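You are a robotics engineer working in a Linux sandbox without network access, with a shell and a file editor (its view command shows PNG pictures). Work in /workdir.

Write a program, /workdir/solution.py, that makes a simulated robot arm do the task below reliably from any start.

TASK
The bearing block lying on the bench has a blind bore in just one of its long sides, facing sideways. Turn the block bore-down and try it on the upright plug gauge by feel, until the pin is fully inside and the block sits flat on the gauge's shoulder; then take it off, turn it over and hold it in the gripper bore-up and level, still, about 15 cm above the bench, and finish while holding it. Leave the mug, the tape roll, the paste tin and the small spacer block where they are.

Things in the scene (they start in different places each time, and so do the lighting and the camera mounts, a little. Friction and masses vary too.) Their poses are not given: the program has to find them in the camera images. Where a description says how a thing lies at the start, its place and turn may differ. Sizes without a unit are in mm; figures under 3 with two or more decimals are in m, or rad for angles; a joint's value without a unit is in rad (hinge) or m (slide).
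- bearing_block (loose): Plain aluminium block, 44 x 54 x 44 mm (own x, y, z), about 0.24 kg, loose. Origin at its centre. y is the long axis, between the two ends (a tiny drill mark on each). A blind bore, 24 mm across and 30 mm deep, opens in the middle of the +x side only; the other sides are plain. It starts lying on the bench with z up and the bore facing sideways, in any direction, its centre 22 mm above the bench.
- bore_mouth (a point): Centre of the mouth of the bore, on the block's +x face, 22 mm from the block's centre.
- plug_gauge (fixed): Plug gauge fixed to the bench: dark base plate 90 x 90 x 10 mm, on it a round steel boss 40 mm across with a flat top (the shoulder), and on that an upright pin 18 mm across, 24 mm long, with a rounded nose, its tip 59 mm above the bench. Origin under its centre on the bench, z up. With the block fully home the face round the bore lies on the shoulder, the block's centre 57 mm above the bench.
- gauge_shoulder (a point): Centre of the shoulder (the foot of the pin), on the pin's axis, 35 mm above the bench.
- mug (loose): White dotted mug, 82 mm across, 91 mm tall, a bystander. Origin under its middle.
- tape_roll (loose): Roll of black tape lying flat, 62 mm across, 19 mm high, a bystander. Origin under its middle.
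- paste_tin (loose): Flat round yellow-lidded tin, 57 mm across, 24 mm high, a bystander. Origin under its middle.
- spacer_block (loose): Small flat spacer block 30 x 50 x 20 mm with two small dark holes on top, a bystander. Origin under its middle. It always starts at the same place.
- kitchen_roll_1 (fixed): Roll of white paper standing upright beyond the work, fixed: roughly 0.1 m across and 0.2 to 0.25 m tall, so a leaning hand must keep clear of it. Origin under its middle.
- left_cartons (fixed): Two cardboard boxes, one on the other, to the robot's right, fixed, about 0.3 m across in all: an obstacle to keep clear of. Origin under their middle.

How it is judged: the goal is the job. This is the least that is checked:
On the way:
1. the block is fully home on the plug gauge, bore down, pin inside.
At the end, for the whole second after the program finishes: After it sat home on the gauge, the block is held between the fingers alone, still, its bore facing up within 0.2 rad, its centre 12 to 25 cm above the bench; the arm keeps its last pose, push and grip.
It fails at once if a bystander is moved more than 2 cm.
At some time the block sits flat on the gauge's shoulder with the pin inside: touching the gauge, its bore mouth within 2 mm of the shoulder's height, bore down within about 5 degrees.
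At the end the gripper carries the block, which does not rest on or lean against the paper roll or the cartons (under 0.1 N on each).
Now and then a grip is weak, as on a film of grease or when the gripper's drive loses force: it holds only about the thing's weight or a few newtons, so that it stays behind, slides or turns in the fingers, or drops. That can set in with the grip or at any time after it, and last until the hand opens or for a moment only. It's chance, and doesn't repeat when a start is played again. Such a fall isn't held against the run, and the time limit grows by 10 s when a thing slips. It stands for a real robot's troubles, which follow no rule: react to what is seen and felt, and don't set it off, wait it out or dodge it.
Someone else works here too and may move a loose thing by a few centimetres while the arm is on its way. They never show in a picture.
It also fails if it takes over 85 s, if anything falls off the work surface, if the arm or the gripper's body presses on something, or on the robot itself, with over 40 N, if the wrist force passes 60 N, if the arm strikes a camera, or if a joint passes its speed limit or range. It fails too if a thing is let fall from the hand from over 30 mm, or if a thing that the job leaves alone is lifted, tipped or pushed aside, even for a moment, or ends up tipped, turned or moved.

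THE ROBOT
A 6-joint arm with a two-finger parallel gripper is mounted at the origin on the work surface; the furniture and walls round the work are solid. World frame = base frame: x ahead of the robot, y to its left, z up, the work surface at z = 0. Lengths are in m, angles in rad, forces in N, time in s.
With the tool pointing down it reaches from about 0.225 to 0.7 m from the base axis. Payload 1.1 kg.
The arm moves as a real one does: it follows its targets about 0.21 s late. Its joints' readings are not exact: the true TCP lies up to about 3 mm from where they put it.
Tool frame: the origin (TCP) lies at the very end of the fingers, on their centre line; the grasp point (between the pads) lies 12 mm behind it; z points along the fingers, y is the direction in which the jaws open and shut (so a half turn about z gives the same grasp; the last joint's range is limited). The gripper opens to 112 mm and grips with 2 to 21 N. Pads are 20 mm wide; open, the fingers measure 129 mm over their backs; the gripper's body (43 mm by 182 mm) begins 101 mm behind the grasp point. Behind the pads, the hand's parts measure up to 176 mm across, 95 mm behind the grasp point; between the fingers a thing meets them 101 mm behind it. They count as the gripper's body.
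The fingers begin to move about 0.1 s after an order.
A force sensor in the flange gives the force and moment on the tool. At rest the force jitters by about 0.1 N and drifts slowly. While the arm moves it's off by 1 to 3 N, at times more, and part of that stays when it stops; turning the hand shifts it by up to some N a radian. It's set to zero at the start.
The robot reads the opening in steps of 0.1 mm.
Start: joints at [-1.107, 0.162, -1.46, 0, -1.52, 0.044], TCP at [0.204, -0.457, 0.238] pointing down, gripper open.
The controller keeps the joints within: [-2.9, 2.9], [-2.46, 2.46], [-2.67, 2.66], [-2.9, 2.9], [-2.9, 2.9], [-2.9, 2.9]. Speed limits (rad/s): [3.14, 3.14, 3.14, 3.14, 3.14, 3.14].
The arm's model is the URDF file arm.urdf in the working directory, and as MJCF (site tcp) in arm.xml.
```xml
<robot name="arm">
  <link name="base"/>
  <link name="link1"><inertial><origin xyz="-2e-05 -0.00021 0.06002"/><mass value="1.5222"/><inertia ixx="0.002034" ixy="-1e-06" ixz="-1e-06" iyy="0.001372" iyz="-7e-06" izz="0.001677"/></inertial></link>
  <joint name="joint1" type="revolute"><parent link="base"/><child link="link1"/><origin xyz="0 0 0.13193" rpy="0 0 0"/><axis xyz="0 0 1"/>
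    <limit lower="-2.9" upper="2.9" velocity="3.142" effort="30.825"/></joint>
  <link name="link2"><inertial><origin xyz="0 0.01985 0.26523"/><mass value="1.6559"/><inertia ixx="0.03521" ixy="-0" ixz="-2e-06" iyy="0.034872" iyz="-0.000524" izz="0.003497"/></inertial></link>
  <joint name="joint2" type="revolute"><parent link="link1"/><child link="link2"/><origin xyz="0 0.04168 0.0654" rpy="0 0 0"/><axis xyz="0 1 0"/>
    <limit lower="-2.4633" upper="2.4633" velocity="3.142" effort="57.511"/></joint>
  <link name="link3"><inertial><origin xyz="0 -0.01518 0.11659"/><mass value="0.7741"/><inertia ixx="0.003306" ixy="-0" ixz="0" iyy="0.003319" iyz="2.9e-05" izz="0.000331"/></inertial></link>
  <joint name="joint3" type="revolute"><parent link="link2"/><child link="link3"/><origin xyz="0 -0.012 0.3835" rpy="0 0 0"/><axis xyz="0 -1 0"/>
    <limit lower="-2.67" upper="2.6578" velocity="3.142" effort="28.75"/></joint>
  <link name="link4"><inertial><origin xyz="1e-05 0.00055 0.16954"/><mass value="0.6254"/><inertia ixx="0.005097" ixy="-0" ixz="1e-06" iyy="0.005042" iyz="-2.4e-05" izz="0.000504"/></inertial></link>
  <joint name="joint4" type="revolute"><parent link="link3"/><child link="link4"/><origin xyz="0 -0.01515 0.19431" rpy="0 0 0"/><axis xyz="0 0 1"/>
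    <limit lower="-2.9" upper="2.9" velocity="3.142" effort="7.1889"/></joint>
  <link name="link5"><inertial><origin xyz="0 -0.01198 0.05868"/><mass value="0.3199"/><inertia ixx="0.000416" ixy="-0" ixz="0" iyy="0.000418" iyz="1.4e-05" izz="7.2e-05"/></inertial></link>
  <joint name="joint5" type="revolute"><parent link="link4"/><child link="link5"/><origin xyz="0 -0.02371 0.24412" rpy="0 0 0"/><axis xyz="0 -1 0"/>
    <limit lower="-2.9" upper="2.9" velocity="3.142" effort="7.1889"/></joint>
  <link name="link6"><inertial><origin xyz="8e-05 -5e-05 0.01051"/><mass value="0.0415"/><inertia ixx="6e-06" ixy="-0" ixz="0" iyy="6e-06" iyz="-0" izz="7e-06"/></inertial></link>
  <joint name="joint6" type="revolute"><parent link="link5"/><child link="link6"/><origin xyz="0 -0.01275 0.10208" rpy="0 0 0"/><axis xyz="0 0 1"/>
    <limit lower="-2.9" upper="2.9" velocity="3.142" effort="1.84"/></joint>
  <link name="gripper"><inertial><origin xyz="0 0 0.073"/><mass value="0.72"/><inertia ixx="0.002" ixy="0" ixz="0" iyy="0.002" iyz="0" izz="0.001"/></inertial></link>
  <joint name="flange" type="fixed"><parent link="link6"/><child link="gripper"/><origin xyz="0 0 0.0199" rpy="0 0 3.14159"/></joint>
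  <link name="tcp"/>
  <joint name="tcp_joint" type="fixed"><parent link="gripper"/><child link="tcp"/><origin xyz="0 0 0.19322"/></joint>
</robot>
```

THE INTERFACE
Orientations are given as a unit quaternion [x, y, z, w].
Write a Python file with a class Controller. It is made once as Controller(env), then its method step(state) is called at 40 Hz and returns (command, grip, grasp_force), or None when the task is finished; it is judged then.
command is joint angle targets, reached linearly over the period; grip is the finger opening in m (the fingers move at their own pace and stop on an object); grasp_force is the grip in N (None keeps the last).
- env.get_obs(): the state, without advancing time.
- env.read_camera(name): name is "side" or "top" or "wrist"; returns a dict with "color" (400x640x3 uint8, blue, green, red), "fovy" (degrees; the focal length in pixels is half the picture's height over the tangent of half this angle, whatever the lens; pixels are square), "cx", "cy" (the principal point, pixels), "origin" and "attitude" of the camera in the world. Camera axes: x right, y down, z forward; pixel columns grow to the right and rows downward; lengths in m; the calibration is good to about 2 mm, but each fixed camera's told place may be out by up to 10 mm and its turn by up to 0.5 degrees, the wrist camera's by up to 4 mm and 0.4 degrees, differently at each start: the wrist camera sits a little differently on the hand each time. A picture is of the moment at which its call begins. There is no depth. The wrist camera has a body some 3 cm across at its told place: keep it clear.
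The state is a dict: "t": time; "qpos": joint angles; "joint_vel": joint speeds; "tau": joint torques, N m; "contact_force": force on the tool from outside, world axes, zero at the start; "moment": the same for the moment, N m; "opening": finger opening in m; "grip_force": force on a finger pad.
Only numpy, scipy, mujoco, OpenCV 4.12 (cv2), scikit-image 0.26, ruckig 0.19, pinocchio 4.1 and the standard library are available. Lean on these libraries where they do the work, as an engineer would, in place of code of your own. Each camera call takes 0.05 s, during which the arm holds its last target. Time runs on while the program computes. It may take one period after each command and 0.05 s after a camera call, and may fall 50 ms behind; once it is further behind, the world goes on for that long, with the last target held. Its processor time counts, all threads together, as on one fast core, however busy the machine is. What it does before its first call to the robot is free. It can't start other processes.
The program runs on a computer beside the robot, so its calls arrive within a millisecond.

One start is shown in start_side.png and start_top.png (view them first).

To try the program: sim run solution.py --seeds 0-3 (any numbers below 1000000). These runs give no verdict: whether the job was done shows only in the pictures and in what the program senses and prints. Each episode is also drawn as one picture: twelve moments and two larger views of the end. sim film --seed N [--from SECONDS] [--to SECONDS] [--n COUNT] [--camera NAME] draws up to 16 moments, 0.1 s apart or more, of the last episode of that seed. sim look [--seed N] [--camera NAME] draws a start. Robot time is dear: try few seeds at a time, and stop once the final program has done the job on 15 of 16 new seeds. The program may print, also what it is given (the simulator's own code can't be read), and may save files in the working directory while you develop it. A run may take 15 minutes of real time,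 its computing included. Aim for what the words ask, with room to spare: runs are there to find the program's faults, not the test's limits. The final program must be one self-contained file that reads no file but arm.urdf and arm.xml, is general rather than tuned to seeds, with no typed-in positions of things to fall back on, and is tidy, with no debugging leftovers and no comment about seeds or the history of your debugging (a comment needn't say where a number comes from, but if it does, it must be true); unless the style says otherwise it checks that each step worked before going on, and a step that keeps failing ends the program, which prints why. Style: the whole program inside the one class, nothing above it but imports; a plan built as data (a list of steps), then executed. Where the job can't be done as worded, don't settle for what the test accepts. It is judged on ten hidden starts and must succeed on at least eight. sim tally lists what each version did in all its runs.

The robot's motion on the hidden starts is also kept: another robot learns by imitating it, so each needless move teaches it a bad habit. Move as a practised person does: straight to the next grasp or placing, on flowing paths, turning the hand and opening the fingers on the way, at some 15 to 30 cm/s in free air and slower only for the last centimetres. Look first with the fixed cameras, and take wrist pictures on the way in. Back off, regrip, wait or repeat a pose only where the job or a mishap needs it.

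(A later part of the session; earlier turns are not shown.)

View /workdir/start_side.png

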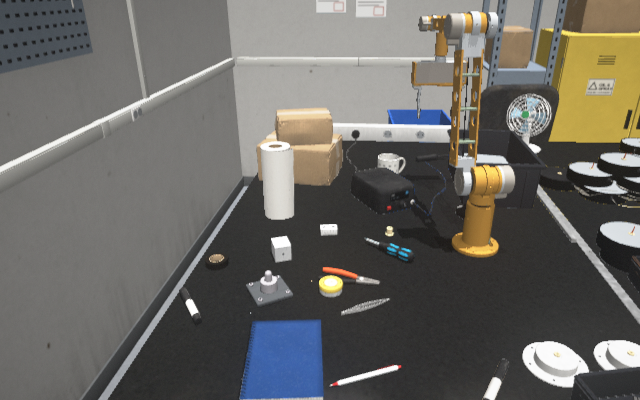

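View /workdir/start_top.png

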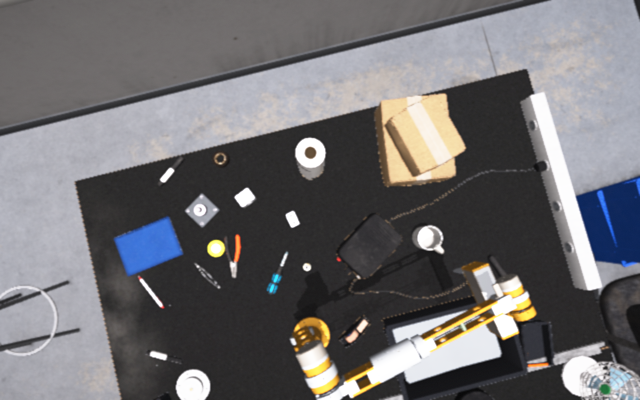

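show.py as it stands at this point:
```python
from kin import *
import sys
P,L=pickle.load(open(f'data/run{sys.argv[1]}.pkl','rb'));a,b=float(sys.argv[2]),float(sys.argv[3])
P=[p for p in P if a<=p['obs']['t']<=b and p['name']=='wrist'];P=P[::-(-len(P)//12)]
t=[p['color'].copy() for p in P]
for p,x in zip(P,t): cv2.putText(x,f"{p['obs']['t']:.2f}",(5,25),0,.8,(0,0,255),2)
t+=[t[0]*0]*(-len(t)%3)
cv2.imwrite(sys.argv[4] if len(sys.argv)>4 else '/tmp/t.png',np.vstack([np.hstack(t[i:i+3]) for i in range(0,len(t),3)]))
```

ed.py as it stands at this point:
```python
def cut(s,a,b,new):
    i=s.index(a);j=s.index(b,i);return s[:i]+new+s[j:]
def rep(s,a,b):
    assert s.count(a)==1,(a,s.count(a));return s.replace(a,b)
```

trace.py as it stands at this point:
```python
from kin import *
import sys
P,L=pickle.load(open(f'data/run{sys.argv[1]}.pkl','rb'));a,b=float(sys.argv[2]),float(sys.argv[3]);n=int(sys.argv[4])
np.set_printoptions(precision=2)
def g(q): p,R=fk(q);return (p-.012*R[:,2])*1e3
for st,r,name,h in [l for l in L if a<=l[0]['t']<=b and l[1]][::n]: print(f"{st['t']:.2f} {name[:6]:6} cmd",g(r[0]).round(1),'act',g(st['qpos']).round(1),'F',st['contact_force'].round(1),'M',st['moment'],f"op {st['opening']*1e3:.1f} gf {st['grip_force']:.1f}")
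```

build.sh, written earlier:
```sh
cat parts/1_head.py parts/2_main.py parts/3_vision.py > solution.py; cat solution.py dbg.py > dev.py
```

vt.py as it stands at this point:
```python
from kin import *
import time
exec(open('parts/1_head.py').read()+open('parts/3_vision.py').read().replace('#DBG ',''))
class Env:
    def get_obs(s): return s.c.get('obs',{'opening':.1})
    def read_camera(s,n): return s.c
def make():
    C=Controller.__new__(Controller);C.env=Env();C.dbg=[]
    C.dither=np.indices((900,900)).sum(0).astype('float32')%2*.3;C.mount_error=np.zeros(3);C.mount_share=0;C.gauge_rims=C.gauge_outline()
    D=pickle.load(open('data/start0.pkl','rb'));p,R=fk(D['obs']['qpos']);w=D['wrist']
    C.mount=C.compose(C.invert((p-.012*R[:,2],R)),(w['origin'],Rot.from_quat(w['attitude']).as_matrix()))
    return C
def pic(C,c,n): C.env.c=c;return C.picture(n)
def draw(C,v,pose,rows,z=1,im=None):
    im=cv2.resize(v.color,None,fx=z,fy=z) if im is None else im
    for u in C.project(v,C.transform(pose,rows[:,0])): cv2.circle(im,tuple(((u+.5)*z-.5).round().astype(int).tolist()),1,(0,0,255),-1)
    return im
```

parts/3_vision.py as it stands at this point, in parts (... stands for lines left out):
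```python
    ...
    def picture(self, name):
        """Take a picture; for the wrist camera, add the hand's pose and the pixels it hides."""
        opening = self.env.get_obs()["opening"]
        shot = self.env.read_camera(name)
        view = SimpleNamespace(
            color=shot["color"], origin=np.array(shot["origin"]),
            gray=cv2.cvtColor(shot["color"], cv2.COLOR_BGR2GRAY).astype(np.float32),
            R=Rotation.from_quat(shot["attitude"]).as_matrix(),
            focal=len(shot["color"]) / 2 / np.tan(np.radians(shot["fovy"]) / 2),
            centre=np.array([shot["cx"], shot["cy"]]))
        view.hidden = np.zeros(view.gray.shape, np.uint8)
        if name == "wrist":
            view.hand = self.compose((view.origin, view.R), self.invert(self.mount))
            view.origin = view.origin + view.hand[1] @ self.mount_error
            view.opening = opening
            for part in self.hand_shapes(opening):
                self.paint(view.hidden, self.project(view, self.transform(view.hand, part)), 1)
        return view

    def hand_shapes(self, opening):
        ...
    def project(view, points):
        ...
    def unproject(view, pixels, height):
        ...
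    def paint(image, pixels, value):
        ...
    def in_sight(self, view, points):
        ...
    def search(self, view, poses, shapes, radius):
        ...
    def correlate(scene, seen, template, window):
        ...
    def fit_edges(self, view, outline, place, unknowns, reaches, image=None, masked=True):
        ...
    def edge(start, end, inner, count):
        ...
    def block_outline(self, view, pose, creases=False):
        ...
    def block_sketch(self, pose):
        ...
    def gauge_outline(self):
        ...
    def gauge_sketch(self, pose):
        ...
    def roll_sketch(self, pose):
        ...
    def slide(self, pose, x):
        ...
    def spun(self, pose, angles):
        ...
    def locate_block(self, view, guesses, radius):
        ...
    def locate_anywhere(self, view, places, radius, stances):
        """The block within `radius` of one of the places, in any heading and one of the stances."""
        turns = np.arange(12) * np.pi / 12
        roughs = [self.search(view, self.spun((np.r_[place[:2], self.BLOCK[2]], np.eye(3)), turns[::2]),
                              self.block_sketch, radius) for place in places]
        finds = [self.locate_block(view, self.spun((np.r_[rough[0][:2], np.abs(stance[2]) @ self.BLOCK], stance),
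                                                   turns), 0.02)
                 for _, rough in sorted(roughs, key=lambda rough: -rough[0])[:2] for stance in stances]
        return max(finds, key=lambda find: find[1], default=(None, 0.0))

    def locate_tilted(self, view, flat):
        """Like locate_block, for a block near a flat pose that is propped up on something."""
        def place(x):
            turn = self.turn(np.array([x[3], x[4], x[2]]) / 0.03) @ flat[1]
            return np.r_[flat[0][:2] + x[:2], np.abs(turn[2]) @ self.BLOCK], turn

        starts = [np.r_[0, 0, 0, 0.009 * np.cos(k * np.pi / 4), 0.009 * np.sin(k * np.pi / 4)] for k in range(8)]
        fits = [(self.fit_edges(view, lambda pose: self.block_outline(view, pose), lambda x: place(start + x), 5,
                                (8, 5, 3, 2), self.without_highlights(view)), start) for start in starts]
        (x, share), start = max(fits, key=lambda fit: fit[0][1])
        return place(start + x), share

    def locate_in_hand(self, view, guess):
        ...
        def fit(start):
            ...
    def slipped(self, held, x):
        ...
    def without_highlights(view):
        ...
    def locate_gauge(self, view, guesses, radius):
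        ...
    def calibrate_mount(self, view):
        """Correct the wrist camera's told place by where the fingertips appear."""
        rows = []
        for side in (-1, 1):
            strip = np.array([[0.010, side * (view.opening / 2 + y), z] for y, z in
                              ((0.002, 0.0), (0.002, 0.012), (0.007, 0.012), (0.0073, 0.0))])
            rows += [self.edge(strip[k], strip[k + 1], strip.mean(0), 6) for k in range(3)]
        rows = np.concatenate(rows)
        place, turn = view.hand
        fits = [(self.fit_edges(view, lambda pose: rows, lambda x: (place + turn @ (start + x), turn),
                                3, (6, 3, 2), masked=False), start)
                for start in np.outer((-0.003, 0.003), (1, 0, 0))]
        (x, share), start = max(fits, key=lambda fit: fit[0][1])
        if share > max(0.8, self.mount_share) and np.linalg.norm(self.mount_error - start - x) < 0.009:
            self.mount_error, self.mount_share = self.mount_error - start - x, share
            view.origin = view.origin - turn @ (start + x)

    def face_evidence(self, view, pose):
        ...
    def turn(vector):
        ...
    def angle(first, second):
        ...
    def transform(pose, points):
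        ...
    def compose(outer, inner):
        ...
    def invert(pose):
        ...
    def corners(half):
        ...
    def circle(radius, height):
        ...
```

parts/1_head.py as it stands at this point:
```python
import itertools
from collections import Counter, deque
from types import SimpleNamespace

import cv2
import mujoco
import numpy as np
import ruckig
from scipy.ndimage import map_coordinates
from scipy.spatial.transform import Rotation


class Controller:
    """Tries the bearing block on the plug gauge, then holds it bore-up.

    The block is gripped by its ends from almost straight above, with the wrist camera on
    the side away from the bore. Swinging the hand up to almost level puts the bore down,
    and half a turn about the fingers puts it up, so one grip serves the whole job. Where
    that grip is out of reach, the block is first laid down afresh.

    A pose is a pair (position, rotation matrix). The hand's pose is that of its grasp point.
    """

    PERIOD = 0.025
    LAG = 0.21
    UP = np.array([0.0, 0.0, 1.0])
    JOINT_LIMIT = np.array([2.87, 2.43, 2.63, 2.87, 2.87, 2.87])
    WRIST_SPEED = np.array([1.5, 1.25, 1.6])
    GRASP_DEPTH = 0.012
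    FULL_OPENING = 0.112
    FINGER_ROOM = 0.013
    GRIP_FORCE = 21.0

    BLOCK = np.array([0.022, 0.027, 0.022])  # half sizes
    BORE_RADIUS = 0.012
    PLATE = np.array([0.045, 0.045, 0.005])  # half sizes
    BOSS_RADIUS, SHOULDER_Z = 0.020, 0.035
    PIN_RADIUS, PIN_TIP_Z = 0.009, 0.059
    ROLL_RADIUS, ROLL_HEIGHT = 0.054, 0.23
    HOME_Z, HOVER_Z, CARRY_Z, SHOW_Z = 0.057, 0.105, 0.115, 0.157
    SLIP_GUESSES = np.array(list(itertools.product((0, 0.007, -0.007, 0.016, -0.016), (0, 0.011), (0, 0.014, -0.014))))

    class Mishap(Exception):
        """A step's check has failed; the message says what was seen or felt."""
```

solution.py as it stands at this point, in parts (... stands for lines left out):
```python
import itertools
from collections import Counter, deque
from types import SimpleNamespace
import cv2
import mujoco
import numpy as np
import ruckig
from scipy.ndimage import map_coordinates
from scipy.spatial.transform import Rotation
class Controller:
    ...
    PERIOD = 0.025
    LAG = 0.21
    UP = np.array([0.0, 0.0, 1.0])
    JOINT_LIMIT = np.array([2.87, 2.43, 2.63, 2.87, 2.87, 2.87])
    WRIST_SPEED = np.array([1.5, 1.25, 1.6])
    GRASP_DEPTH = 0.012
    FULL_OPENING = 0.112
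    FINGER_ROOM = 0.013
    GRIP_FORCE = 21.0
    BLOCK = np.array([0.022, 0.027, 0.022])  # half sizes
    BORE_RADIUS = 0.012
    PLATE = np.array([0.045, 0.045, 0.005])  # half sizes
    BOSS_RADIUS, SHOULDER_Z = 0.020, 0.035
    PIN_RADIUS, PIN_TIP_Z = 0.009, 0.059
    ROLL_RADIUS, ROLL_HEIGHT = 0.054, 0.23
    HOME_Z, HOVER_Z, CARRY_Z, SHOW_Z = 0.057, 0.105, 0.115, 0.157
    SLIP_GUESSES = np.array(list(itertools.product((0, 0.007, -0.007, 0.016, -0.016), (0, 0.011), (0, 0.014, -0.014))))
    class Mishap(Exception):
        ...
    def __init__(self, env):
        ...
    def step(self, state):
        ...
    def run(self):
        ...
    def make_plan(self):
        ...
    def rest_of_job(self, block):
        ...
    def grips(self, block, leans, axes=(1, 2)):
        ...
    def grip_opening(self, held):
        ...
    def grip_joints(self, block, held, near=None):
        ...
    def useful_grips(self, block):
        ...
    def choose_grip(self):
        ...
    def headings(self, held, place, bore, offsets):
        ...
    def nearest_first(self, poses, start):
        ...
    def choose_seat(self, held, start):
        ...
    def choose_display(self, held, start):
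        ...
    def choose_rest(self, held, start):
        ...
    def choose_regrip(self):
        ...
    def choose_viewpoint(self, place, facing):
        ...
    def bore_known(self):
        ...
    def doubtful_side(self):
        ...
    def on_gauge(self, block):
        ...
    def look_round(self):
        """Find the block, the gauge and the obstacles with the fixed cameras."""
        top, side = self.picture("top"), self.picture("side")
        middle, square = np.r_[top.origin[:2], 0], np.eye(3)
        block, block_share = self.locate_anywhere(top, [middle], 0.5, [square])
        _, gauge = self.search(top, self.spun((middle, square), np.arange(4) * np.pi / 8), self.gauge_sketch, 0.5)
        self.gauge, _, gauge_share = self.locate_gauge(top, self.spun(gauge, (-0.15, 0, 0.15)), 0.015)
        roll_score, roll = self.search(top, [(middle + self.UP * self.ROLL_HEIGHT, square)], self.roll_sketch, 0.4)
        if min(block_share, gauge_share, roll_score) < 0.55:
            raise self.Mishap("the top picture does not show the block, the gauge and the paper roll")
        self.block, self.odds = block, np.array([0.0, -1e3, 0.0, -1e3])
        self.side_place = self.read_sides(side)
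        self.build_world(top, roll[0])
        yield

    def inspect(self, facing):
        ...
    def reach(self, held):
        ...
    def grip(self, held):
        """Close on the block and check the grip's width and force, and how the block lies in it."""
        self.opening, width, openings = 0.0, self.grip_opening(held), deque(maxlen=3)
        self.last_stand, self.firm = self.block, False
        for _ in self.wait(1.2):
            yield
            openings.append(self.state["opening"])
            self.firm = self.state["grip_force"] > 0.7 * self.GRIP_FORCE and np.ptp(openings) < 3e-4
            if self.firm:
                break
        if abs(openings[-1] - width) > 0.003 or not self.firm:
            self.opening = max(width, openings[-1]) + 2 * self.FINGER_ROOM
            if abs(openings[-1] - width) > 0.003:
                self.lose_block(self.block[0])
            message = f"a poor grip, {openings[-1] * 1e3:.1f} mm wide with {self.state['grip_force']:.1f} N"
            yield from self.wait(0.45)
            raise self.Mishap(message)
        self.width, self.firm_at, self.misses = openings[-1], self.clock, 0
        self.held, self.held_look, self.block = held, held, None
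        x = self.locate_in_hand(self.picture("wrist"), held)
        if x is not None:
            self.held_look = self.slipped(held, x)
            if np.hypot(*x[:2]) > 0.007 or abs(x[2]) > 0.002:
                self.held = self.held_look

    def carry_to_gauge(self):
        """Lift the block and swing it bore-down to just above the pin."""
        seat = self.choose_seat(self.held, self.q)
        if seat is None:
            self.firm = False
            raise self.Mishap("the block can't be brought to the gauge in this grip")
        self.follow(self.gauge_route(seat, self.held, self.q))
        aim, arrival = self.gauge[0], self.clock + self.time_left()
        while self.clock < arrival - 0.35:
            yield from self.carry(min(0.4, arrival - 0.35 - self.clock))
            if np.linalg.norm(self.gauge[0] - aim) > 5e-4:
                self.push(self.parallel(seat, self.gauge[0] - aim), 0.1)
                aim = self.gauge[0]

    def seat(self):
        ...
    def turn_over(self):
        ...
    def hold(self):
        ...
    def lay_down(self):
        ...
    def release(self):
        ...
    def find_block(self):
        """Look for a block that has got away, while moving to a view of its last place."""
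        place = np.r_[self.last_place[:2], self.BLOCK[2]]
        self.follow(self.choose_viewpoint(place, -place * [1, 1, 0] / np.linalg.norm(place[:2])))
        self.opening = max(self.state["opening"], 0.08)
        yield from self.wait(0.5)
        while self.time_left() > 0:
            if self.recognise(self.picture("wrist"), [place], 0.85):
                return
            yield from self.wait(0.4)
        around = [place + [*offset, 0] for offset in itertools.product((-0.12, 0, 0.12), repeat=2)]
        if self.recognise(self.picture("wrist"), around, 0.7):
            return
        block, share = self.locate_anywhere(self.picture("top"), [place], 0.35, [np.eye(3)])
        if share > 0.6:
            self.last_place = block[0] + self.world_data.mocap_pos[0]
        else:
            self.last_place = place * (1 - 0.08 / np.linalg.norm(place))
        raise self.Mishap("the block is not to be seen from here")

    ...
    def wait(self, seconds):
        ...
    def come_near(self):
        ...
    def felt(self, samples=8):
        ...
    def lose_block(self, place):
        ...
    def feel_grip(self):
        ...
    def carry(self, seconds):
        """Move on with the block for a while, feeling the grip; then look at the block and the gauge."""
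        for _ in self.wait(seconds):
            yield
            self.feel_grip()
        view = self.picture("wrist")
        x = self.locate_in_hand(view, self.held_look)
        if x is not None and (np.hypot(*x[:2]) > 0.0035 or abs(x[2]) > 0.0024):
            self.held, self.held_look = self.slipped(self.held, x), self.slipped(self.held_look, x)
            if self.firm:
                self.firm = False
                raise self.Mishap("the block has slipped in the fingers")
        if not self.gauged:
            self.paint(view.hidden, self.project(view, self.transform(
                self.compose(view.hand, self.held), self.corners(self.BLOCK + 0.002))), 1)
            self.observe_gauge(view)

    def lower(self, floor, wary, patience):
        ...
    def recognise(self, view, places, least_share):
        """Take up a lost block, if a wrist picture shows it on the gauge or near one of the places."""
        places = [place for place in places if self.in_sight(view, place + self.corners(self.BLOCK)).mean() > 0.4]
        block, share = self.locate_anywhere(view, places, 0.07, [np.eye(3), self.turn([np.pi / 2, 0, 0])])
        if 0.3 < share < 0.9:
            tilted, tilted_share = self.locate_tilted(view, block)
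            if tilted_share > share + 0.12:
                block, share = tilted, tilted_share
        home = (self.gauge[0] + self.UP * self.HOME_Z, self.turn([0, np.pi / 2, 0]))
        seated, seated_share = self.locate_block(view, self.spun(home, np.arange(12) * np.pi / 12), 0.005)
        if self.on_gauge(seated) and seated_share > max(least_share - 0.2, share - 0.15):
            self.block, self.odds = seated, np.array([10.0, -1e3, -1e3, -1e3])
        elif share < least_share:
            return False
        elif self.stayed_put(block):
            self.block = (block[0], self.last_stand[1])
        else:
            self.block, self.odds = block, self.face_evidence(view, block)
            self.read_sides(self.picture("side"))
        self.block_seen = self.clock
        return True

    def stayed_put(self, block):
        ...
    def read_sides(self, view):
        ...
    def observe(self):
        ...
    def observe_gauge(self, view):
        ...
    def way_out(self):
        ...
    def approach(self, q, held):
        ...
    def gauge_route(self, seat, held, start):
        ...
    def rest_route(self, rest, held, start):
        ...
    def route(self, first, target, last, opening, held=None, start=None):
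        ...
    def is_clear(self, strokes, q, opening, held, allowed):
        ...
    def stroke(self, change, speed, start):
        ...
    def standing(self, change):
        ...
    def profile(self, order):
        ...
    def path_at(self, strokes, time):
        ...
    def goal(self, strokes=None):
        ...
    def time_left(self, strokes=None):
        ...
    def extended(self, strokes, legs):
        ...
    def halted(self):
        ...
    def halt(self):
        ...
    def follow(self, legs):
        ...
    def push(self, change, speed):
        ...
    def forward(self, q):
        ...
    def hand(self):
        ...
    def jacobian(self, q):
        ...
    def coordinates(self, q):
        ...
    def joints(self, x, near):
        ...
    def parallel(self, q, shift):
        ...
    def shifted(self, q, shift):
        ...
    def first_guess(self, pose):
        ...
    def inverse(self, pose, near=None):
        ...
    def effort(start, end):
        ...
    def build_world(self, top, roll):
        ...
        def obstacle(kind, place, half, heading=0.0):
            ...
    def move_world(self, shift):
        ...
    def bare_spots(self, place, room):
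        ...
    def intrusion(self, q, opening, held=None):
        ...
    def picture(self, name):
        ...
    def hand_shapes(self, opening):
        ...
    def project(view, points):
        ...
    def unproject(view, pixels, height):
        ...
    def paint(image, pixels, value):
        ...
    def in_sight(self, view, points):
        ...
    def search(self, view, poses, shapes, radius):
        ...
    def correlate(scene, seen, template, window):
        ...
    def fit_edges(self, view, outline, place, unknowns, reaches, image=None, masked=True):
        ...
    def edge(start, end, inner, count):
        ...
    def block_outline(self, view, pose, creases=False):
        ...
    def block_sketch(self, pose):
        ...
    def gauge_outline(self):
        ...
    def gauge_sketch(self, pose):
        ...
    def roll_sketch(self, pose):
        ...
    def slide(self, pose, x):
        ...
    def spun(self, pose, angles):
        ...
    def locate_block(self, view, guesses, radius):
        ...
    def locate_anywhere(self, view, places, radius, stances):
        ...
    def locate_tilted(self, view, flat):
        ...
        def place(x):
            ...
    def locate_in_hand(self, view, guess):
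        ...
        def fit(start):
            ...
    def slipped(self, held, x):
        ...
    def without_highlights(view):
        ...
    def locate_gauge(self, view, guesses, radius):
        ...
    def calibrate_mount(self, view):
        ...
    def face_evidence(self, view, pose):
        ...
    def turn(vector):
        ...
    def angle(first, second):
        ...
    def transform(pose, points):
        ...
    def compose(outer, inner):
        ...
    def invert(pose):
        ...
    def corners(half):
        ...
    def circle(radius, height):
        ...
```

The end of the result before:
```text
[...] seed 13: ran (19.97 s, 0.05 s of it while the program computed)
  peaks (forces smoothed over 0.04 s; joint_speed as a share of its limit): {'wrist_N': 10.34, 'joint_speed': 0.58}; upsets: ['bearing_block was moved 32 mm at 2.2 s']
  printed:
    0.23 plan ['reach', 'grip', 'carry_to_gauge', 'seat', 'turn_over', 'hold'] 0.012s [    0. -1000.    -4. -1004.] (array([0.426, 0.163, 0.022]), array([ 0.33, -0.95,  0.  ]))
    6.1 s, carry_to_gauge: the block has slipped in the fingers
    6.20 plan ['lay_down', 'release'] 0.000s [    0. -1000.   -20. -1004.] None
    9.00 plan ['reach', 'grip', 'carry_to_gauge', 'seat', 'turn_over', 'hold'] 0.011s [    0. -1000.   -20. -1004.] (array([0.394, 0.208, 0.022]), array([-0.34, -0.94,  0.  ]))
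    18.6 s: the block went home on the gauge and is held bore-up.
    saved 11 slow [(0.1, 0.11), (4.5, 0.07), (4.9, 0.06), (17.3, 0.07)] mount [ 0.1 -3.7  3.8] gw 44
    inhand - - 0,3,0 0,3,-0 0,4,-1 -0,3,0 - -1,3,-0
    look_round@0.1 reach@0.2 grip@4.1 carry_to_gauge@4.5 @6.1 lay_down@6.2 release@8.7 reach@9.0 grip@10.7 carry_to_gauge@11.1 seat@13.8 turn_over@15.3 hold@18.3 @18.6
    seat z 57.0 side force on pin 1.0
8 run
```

```bash
cd /workdir; python show.py 11 3.4 7 /tmp/w.png; python - <<'E'
from vt import *
C=make();I=np.eye(3);T=[]
for k in range(13):
  P,L=pickle.load(open(f'data/run{k}.pkl','rb'));top=pic(C,P[1],'top');o=[]
  for mode in 'gm':
    top=pic(C,P[1],'top')
    if mode=='m': top.gray=top.color.min(2).astype('float32')
    for j in range(3):
      s,b=C.search(top,C.spun((np.array([.45,0,.022]),I),np.arange(6)*np.pi/6),C.block_sketch,.5)
      s2,b=C.search(top,C.spun(b,np.arange(12)*np.pi/12),C.block_sketch,.02);b,sh=C.locate_block(top,[b],.01)
      o.append(f"{b[0][:2].round(2)} {s:.2f}/{s2:.2f}/{sh:.2f}");cv2.circle(top.hidden,C.project(top,b[0]).astype(int).tolist(),14,1,-1)
    o.append('|')
  print(k,*o)
  if k==10: cv2.imwrite('/tmp/t.png',cv2.resize(top.color[130:290,160:340],None,fx=5,fy=5))
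E
```

View /tmp/w.png

View /tmp/t.png

```text
0 [0.44 0.2 ] 0.94/0.95/1.00 [0.3  0.37] 0.87/0.90/0.67 [0.42 0.04] 0.83/0.83/0.65 | [0.44 0.2 ] 0.94/0.95/1.00 [0.42 0.04] 0.83/0.83/0.65 [0.3  0.37] 0.83/0.80/0.45 |
1 [0.44 0.24] 0.88/0.96/1.00 [0.32 0.38] 0.88/0.90/0.67 [0.38 0.1 ] 0.85/0.84/0.63 | [0.44 0.24] 0.88/0.96/1.00 [0.38 0.1 ] 0.84/0.84/0.63 [0.32 0.38] 0.82/0.78/0.43 |
2 [0.44 0.24] 0.88/0.96/1.00 [0.32 0.38] 0.88/0.90/0.67 [0.38 0.1 ] 0.85/0.84/0.63 | [0.44 0.24] 0.88/0.96/1.00 [0.38 0.1 ] 0.84/0.84/0.63 [0.32 0.38] 0.82/0.78/0.43 |
3 [0.51 0.2 ] 0.88/0.98/1.00 [0.34 0.42] 0.87/0.89/0.57 [0.38 0.08] 0.83/0.83/0.78 | [0.51 0.2 ] 0.88/0.98/1.00 [0.38 0.08] 0.83/0.83/0.78 [0.34 0.42] 0.81/0.78/0.40 |
4 [0.44 0.31] 0.92/0.94/1.00 [0.32 0.4 ] 0.88/0.90/0.72 [0.37 0.1 ] 0.82/0.82/0.63 | [0.44 0.31] 0.92/0.94/1.00 [0.32 0.4 ] 0.83/0.79/0.47 [0.37 0.1 ] 0.82/0.82/0.62 |
5 [0.48 0.33] 0.89/0.97/1.00 [0.36 0.38] 0.87/0.90/0.60 [0.38 0.1 ] 0.82/0.83/0.78 | [0.48 0.33] 0.89/0.97/1.00 [0.36 0.38] 0.83/0.78/0.47 [0.38 0.1 ] 0.82/0.83/0.78 |
6 [0.29 0.35] 0.88/0.89/0.72 [0.49 0.09] 0.87/0.96/1.00 [0.38 0.09] 0.82/0.82/0.62 | [0.49 0.09] 0.87/0.96/1.00 [0.29 0.35] 0.82/0.78/0.43 [0.38 0.09] 0.82/0.82/0.62 |
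7 [0.44 0.2 ] 0.94/0.95/1.00 [0.3  0.37] 0.87/0.90/0.67 [0.42 0.04] 0.83/0.83/0.65 | [0.44 0.2 ] 0.94/0.95/1.00 [0.42 0.04] 0.83/0.83/0.65 [0.3  0.37] 0.83/0.80/0.45 |
8 [0.57 0.21] 0.91/0.97/1.00 [0.32 0.39] 0.88/0.90/0.67 [0.39 0.1 ] 0.83/0.83/0.43 | [0.57 0.21] 0.91/0.97/1.00 [0.39 0.1 ] 0.83/0.83/0.42 [0.32 0.39] 0.83/0.79/0.42 |
9 [0.47 0.21] 0.94/0.96/1.00 [0.3  0.39] 0.88/0.90/0.67 [0.42 0.08] 0.83/0.83/0.63 | [0.47 0.21] 0.94/0.96/1.00 [0.42 0.08] 0.82/0.83/0.63 [0.3 0.4] 0.80/0.76/0.50 |
10 [0.31 0.4 ] 0.88/0.89/0.67 [0.57 0.27] 0.88/0.97/1.00 [0.36 0.12] 0.82/0.82/0.78 | [0.57 0.27] 0.88/0.97/1.00 [0.36 0.12] 0.82/0.82/0.78 [0.31 0.4 ] 0.82/0.79/0.43 |
11 [0.43 0.16] 0.89/0.94/1.00 [0.34 0.37] 0.88/0.90/0.63 [0.42 0.09] 0.83/0.83/0.65 | [0.43 0.16] 0.89/0.94/1.00 [0.42 0.09] 0.83/0.83/0.65 [0.34 0.37] 0.79/0.76/0.43 |
12 [0.54 0.13] 0.91/0.95/1.00 [0.3 0.4] 0.88/0.90/0.72 [0.35 0.13] 0.84/0.81/0.63 | [0.54 0.13] 0.91/0.95/1.00 [0.35 0.13] 0.84/0.81/0.62 [0.3 0.4] 0.81/0.77/0.43 |
```

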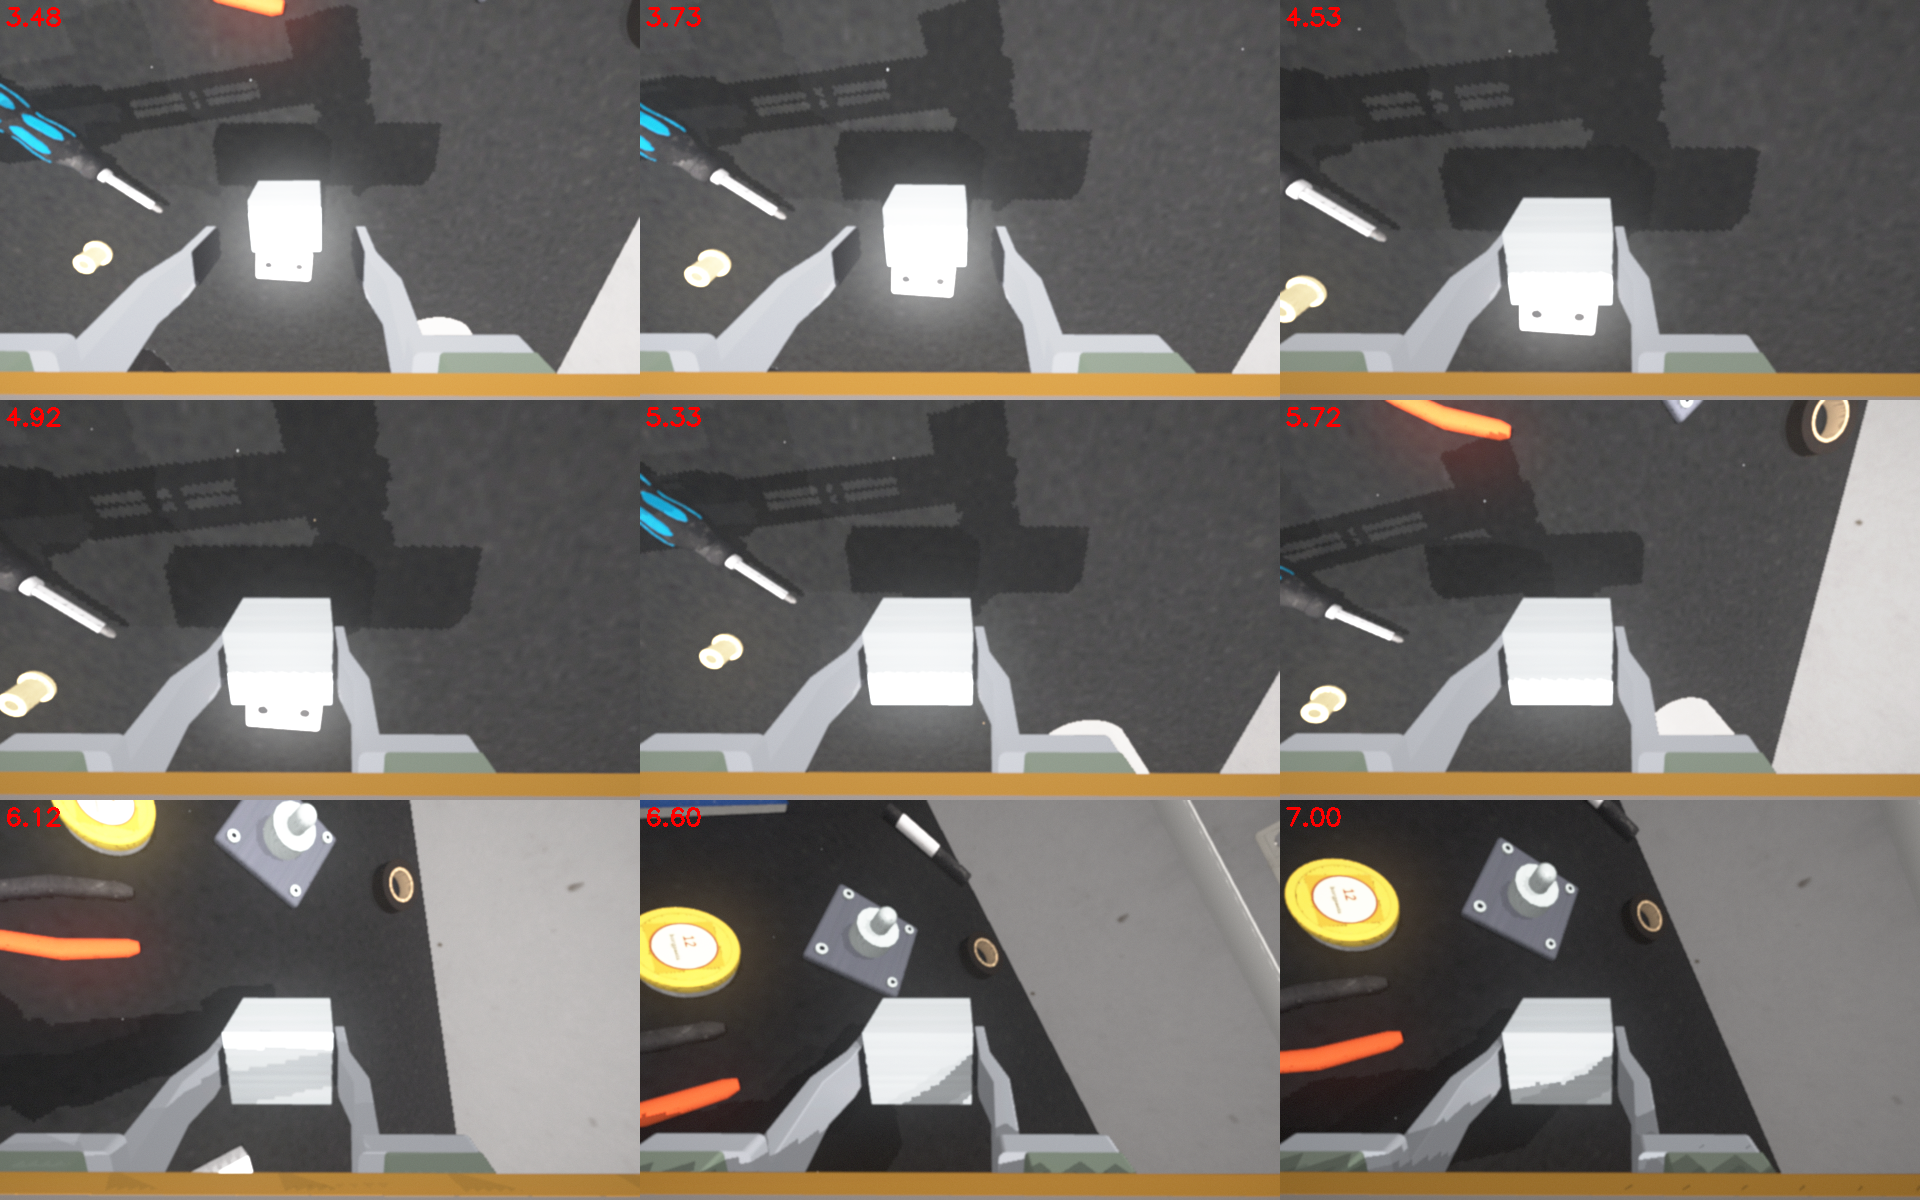

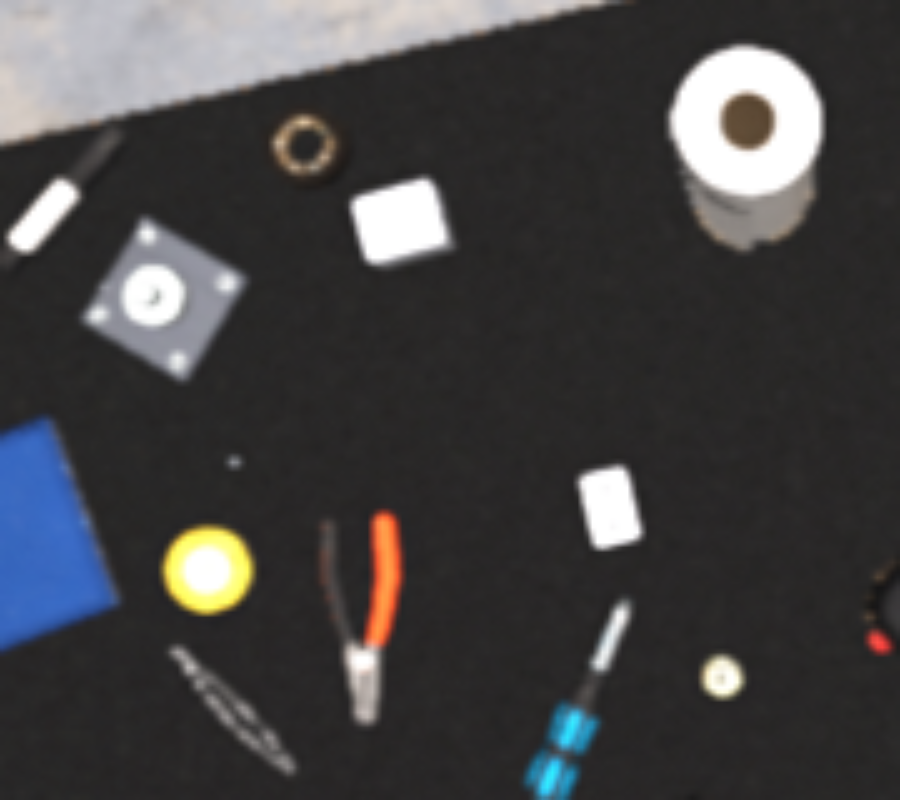

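```bash
cd /workdir; python - <<'E'
from ed import *
s=open('parts/3_vision.py').read()
s=rep(s,'''gray=cv2.cvtColor(shot["color"], cv2.COLOR_BGR2GRAY).astype(np.float32),''','''gray=np.minimum.reduce(cv2.split(shot["color"])).astype(np.float32),  # coloured things turn dark''')
s=rep(s,"((0.002, 0.0), (0.002, 0.012), (0.007, 0.012), (0.0073, 0.0))","((0.0027, 0.0), (0.0027, 0.012), (0.0077, 0.012), (0.008, 0.0))")
s=cut(s,"        turns = np.arange(12) * np.pi / 12\n        roughs","    def locate_tilted",'''        turns, best = np.arange(12) * np.pi / 12, (None, 0.0)
        left = SimpleNamespace(**{**vars(view), "hidden": view.hidden.copy()})
        for _ in range(3 if places else 0):
            _, (spot, _) = max((self.search(left, self.spun((np.r_[place[:2], self.BLOCK[2]], np.eye(3)), turns[::2]),
                                            self.block_sketch, radius) for place in places), key=lambda hit: hit[0])
            finds = [self.locate_block(view, self.spun((np.r_[spot[:2], np.abs(stance[2]) @ self.BLOCK], stance),
                                                       turns), 0.02) for stance in stances]
            best = max([best, *finds], key=lambda find: find[1])
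            if best[1] > 0.85:
                break
            self.paint(left.hidden, self.project(view, spot + self.corners(self.BLOCK)), 1)
        return best

''')
open('parts/3_vision.py','w').write(s)
s=open('parts/2_main.py').read()
s=cut(s,"        self.held, self.held_look, self.block = held, held, None","    def carry_to_gauge",'''        self.held, self.held_look, self.block = held, None, None
        yield from self.carry(0)

''')
s=rep(s,'''"""Close on the block and check the grip's width and force, and how the block lies in it."""''','''"""Close on the block and check the grip's width and force, and how the block lies in it."""''')
s=cut(s,"        x = self.locate_in_hand(view, self.held_look)","        if not self.gauged:\n            self.paint",'''        x = self.locate_in_hand(view, self.held_look or self.held)
        if x is not None and self.held_look is None:
            self.held_look = self.slipped(self.held, x)
            if np.hypot(*x[:2]) > 0.007 or abs(x[2]) > 0.0024:
                self.held = self.held_look
        elif x is not None and (np.hypot(*x[:2]) > 0.004 or abs(x[2]) > 0.0024):
            self.held, self.held_look = self.slipped(self.held, x), self.slipped(self.held_look, x)
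            if self.firm:
                self.firm = False
                raise self.Mishap("the block has slipped in the fingers")
''')
s=cut(s,'''        block, share = self.locate_anywhere(self.picture("top"), [place]''','''        raise self.Mishap("the block is not to be seen from here")''','''        sightings = (self.locate_anywhere(self.picture("top"), [place], 0.5, self.STANCES),
                     self.locate_anywhere(self.picture("side"), around, 0.08, self.STANCES))
        block, share = max(sightings, key=lambda sighting: sighting[1])
        self.last_place = block[0] if share > 0.8 else place * (1 - 0.1 / np.linalg.norm(place))
''')
s=rep(s,"0.07, [np.eye(3), self.turn([np.pi / 2, 0, 0])])","0.07, self.STANCES)")
s=rep(s,"if min(block_share, gauge_share, roll_score) < 0.55:","if min(block_share, gauge_share, roll_score) < 0.5:")
open('parts/2_main.py','w').write(s)
s=open('parts/1_head.py').read()
s=rep(s,"    SLIP_GUESSES","    STANCES = (np.eye(3), np.array([[1.0, 0, 0], [0, 0, -1], [0, 1, 0]]))  # on a long side, on end\n    SLIP_GUESSES");open('parts/1_head.py','w').write(s)
E
sh build.sh; python vtest.py | cut -c1-170 | head -12;  python carrytest.py 12 11 6| grep -v "^[0-9.]* $"; python trace.py 12 12.4 14.6 3
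```

```text
3 [0.94 0.83 0.91 0.73 1.   0.88 1.  ] [0.4592 0.2576] 0.09 [(1, 0.49, 254, 0.7, 0.7, -4)] 0.134
4 [0.94 0.82 0.91 0.73 1.   1.   1.  ] [0.5007 0.2292] 0.01 [(1, 0.48, 255, 2.0, 2.2, -4)] 0.132
5 [0.93 0.81 0.87 0.7  1.   0.86 1.  ] [0.4472 0.326 ] 0.01 [(0, 0.54, 159, 0.6, 44.6, 5), (1, 0.52, 255, 0.0, 0.0, -4)] 0.132
6 [0.96 0.8  0.9  0.7  1.   0.84 0.88] [0.5191 0.1158] 0.02 [(0, 0.65, 199, 1.9, 23.5, 5), (1, 0.44, 255, 0.0, 0.1, -4)] 0.135
7 [0.92 0.57 0.89 0.76 1.   0.99 1.  ] [0.5045 0.3704] 0.06 [(0, 0.82, 160, 0.8, 1.2, -4), (1, 0.52, 255, 0.0, 0.0, -4)] 0.134
8 [0.94 0.58 0.88 0.71 1.   0.93 1.  ] [0.4441 0.2256] 0.04 [(0, 0.76, 187, 1.3, 38.2, 5), (1, 0.48, 255, 0.0, 0.0, -4)] 0.127
9 [0.93 0.82 0.9  0.7  1.   0.91 1.  ] [0.5799 0.1969] 0.09 [(0, 0.51, 182, 0.8, 1.0, -4), (1, 0.46, 255, 0.1, 0.1, -4)] 0.131
10 [0.95 0.3  0.91 0.71 1.   1.   1.  ] [0.4784 0.2424] 0.03 [(1, 0.48, 251, 3.9, 2.9, -4), (2, 0.39, 186, 1.7, 22.0, 5)] 0.132
11 [0.93 0.31 0.87 0.73 1.   0.93 0.77] [0.5423 0.1429] 0.01 [(1, 0.45, 246, 3.3, 2.9, -4)] 0.129
12 [0.94 0.6  0.9  0.71 1.   0.86 1.  ] [0.5862 0.2794] 0.04 [(1, 0.49, 255, 0.0, 0.0, -4)] 0.131
13 [0.91 0.35 0.91 0.74 1.   0.96 0.78] [0.4445 0.1638] 0.0 [(0, 0.86, 190, 0.9, 1.1, -4), (1, 0.49, 255, 0.0, 0.0, -4)] 0.132
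14 [0.94 0.84 0.91 0.73 1.   0.96 1.  ] [0.4205 0.0935] 0.01 [(0, 0.84, 167, 0.4, 0.7, -4), (1, 0.46, 251, 0.6, 0.5, -4)] 0.131
final gauge [0.409  0.3737 0.    ]
1.55 blk 0.82 0.024s [(1, 0.59, 255, 0.0, 0.0, -4), (2, 0.54, 174, 1.4, 1.4, -4)] 
2.00 blk 0.68 0.023s [(1, 0.68, 255, 0.0, 0.0, -4), (2, 0.51, 167, 14.1, 9.9, 0)] 
2.40 blk 0.67 0.022s [(1, 0.84, 255, 0.9, 0.6, -4), (2, 0.4, 132, 17.5, 12.4, 0)] gauge vis 0.93 sh 0.33 ncc 0.84 [ -3.4 -13.4]
2.80 blk 0.65 0.009s [(1, 0.94, 254, 0.0, 0.0, 0)] 
3.02 blk 0.92 0.008s [(1, 0.96, 255, 0.0, 0.0, 0)] 
3.27 blk 1.00 0.008s [] 
3.52 blk 1.00 0.008s [] 
3.77 blk 1.00 0.008s [] 
12.40 seat   cmd [409.8 372.4 100.6] act [417.6 359.5 104.6] F [-0.4 -2.5 -4.5] M [-0.99  0.58  0.03] op 53.9 gf 21.0
12.47 seat   cmd [409.1 373.5  95.3] act [413.6 366.4 103.8] F [-1.4 -2.3 -4.8] M [-0.98  0.54  0.04] op 53.9 gf 21.0
12.55 seat   cmd [409.  373.7  90. ] act [410.5 371.1 101.5] F [-1.5 -3.  -4.3] M [-1.02  0.51  0.04] op 53.9 gf 21.0
12.62 seat   cmd [409.  373.7  85.5] act [408.5 374.   97.9] F [-1.  -2.8 -5.1] M [-1.05  0.51  0.03] op 53.9 gf 21.0
12.70 seat   cmd [409.  373.7  82.1] act [407.4 375.6  93.7] F [-0.3 -3.3 -5.6] M [-1.05  0.5   0.01] op 53.9 gf 21.0
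12.78 seat   cmd [409.  373.7  79.1] act [406.6 376.5  89.8] F [-0.7 -3.  -5.6] M [-1.07  0.51  0.04] op 53.9 gf 21.0
12.85 seat   cmd [409.  373.7  76.1] act [406.8 376.4  86.3] F [-0.6 -2.3 -5.6] M [-1.07  0.5   0.01] op 53.9 gf 21.0
12.93 seat   cmd [409.  373.7  73.1] act [407.4 375.8  82.9] F [-0.7 -2.5 -5.7] M [-1.07  0.52  0.01] op 53.9 gf 21.0
13.00 seat   cmd [409.  373.7  70.1] act [407.9 375.2  79.5] F [-0.9 -2.8 -5.1] M [-1.07  0.5   0.01] op 53.9 gf 21.0
13.07 seat   cmd [409.  373.7  67.3] act [409.6 373.9  77.8] F [-2.  -3.8 -2.5] M [-0.64  0.32  0.07] op 53.9 gf 21.0
13.15 seat   cmd [408.8 373.1  65. ] act [411.  371.5  73.5] F [-2.  -6.5 -2.8] M [-0.9   0.42 -0.07] op 53.9 gf 21.0
13.22 seat   cmd [408.7 372.9  62.2] act [409.8 371.9  69.1] F [-1.5 -3.5 -5.9] M [-1.11  0.55  0.04] op 53.9 gf 21.0
13.30 seat   cmd [408.7 372.9  60. ] act [410.1 371.7  66.9] F [-1.  -4.2 -4.9] M [-1.1   0.51 -0.03] op 53.9 gf 21.0
13.38 seat   cmd [408.7 372.9  58.1] act [409.9 371.8  64.3] F [-1.  -3.8 -5.7] M [-1.09  0.53  0.04] op 53.9 gf 21.0
13.45 seat   cmd [408.7 372.9  56.7] act [409.8 371.8  62. ] F [-0.5 -3.1 -5.3] M [-1.07  0.53  0.  ] op 53.9 gf 21.0
13.53 seat   cmd [408.7 372.9  55.3] act [409.6 371.9  59.9] F [-1.2 -4.5 -4.7] M [-1.07  0.54  0.  ] op 53.9 gf 21.0
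13.60 seat   cmd [408.6 372.7  54. ] act [409.4 372.   58.1] F [-2.  -4.7 -5.2] M [-1.09  0.51 -0.03] op 53.9 gf 21.0
13.68 seat   cmd [408.4 372.4  52.6] act [409.3 372.1  56.6] F [-1.  -4.9 -5.5] M [-1.09  0.51 -0.06] op 53.9 gf 21.0
13.75 seat   cmd [408.2 371.6  51.3] act [409.3 372.1  56.4] F [-2.6 -7.4 -2.5] M [-0.73  0.3  -0.  ] op 53.9 gf 21.0
13.82 turn_o cmd [407.8 370.9  51.1] act [409.3 372.   56.4] F [-4.1 -8.4 -0.2] M [-0.4   0.12  0.08] op 53.9 gf 21.0
13.95 turn_o cmd [407.8 370.9  52. ] act [409.3 372.   56.4] F [-3.8 -8.   1. ] M [-0.15 -0.02  0.13] op 53.9 gf 21.0
14.03 turn_o cmd [407.8 370.9  54.4] act [409.3 372.   56.4] F [-3.6 -7.9  1.1] M [-0.16 -0.01  0.1 ] op 53.9 gf 21.0
14.10 turn_o cmd [407.8 370.9  58.8] act [409.3 372.   56.4] F [-3.2 -7.4  0.8] M [-0.18  0.02  0.07] op 53.9 gf 21.0
14.18 turn_o cmd [407.8 370.9  65.2] act [409.3 372.   56.4] F [-2.8 -7.1 -1.2] M [-0.53  0.16  0.03] op 53.9 gf 21.0
14.25 turn_o cmd [407.8 370.9  73.2] act [409.2 372.   56.6] F [ 0.4 -3.  -6.1] M [-1.18  0.53 -0.13] op 53.9 gf 21.0
14.32 turn_o cmd [407.8 370.9  88. ] act [407.9 372.   59.8] F [-0.7 -4.2 -7.1] M [-1.22  0.54 -0.09] op 53.9 gf 21.0
14.45 turn_o cmd [407.8 370.9  97. ] act [407.9 371.9  70.8] F [-0.2 -3.  -6.4] M [-1.16  0.55 -0.08] op 53.9 gf 21.0
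14.53 turn_o cmd [407.8 370.9 105.9] act [407.5 372.1  79.1] F [-0.3 -3.5 -5.5] M [-1.06  0.5   0.04] op 53.9 gf 21.0
14.60 turn_o cmd [407.8 370.9 114.2] act [407.4 372.5  88.3] F [-0.  -2.5 -5.9] M [-1.05  0.51  0.02] op 53.9 gf 21.0
Traceback (most recent call last):
  File "/workdir/carrytest.py", line 12, in <module>
    x,sh=C.fit_edges(v, lambda pose: C.block_outline(v, pose, True), place, 3, (8, 4, 2, 2),signed=False, masked=False)
         ~~~~~~~~~~~^^^^^^^^^^^^^^^^^^^^^^^^^^^^^^^^^^^^^^^^^^^^^^^^^^^^^^^^^^^^^^^^^^^^^^^^^^^^^^^^^^^^^^^^^^^^^^^^^^^
TypeError: Controller.fit_edges() got an unexpected keyword argument 'signed'
```

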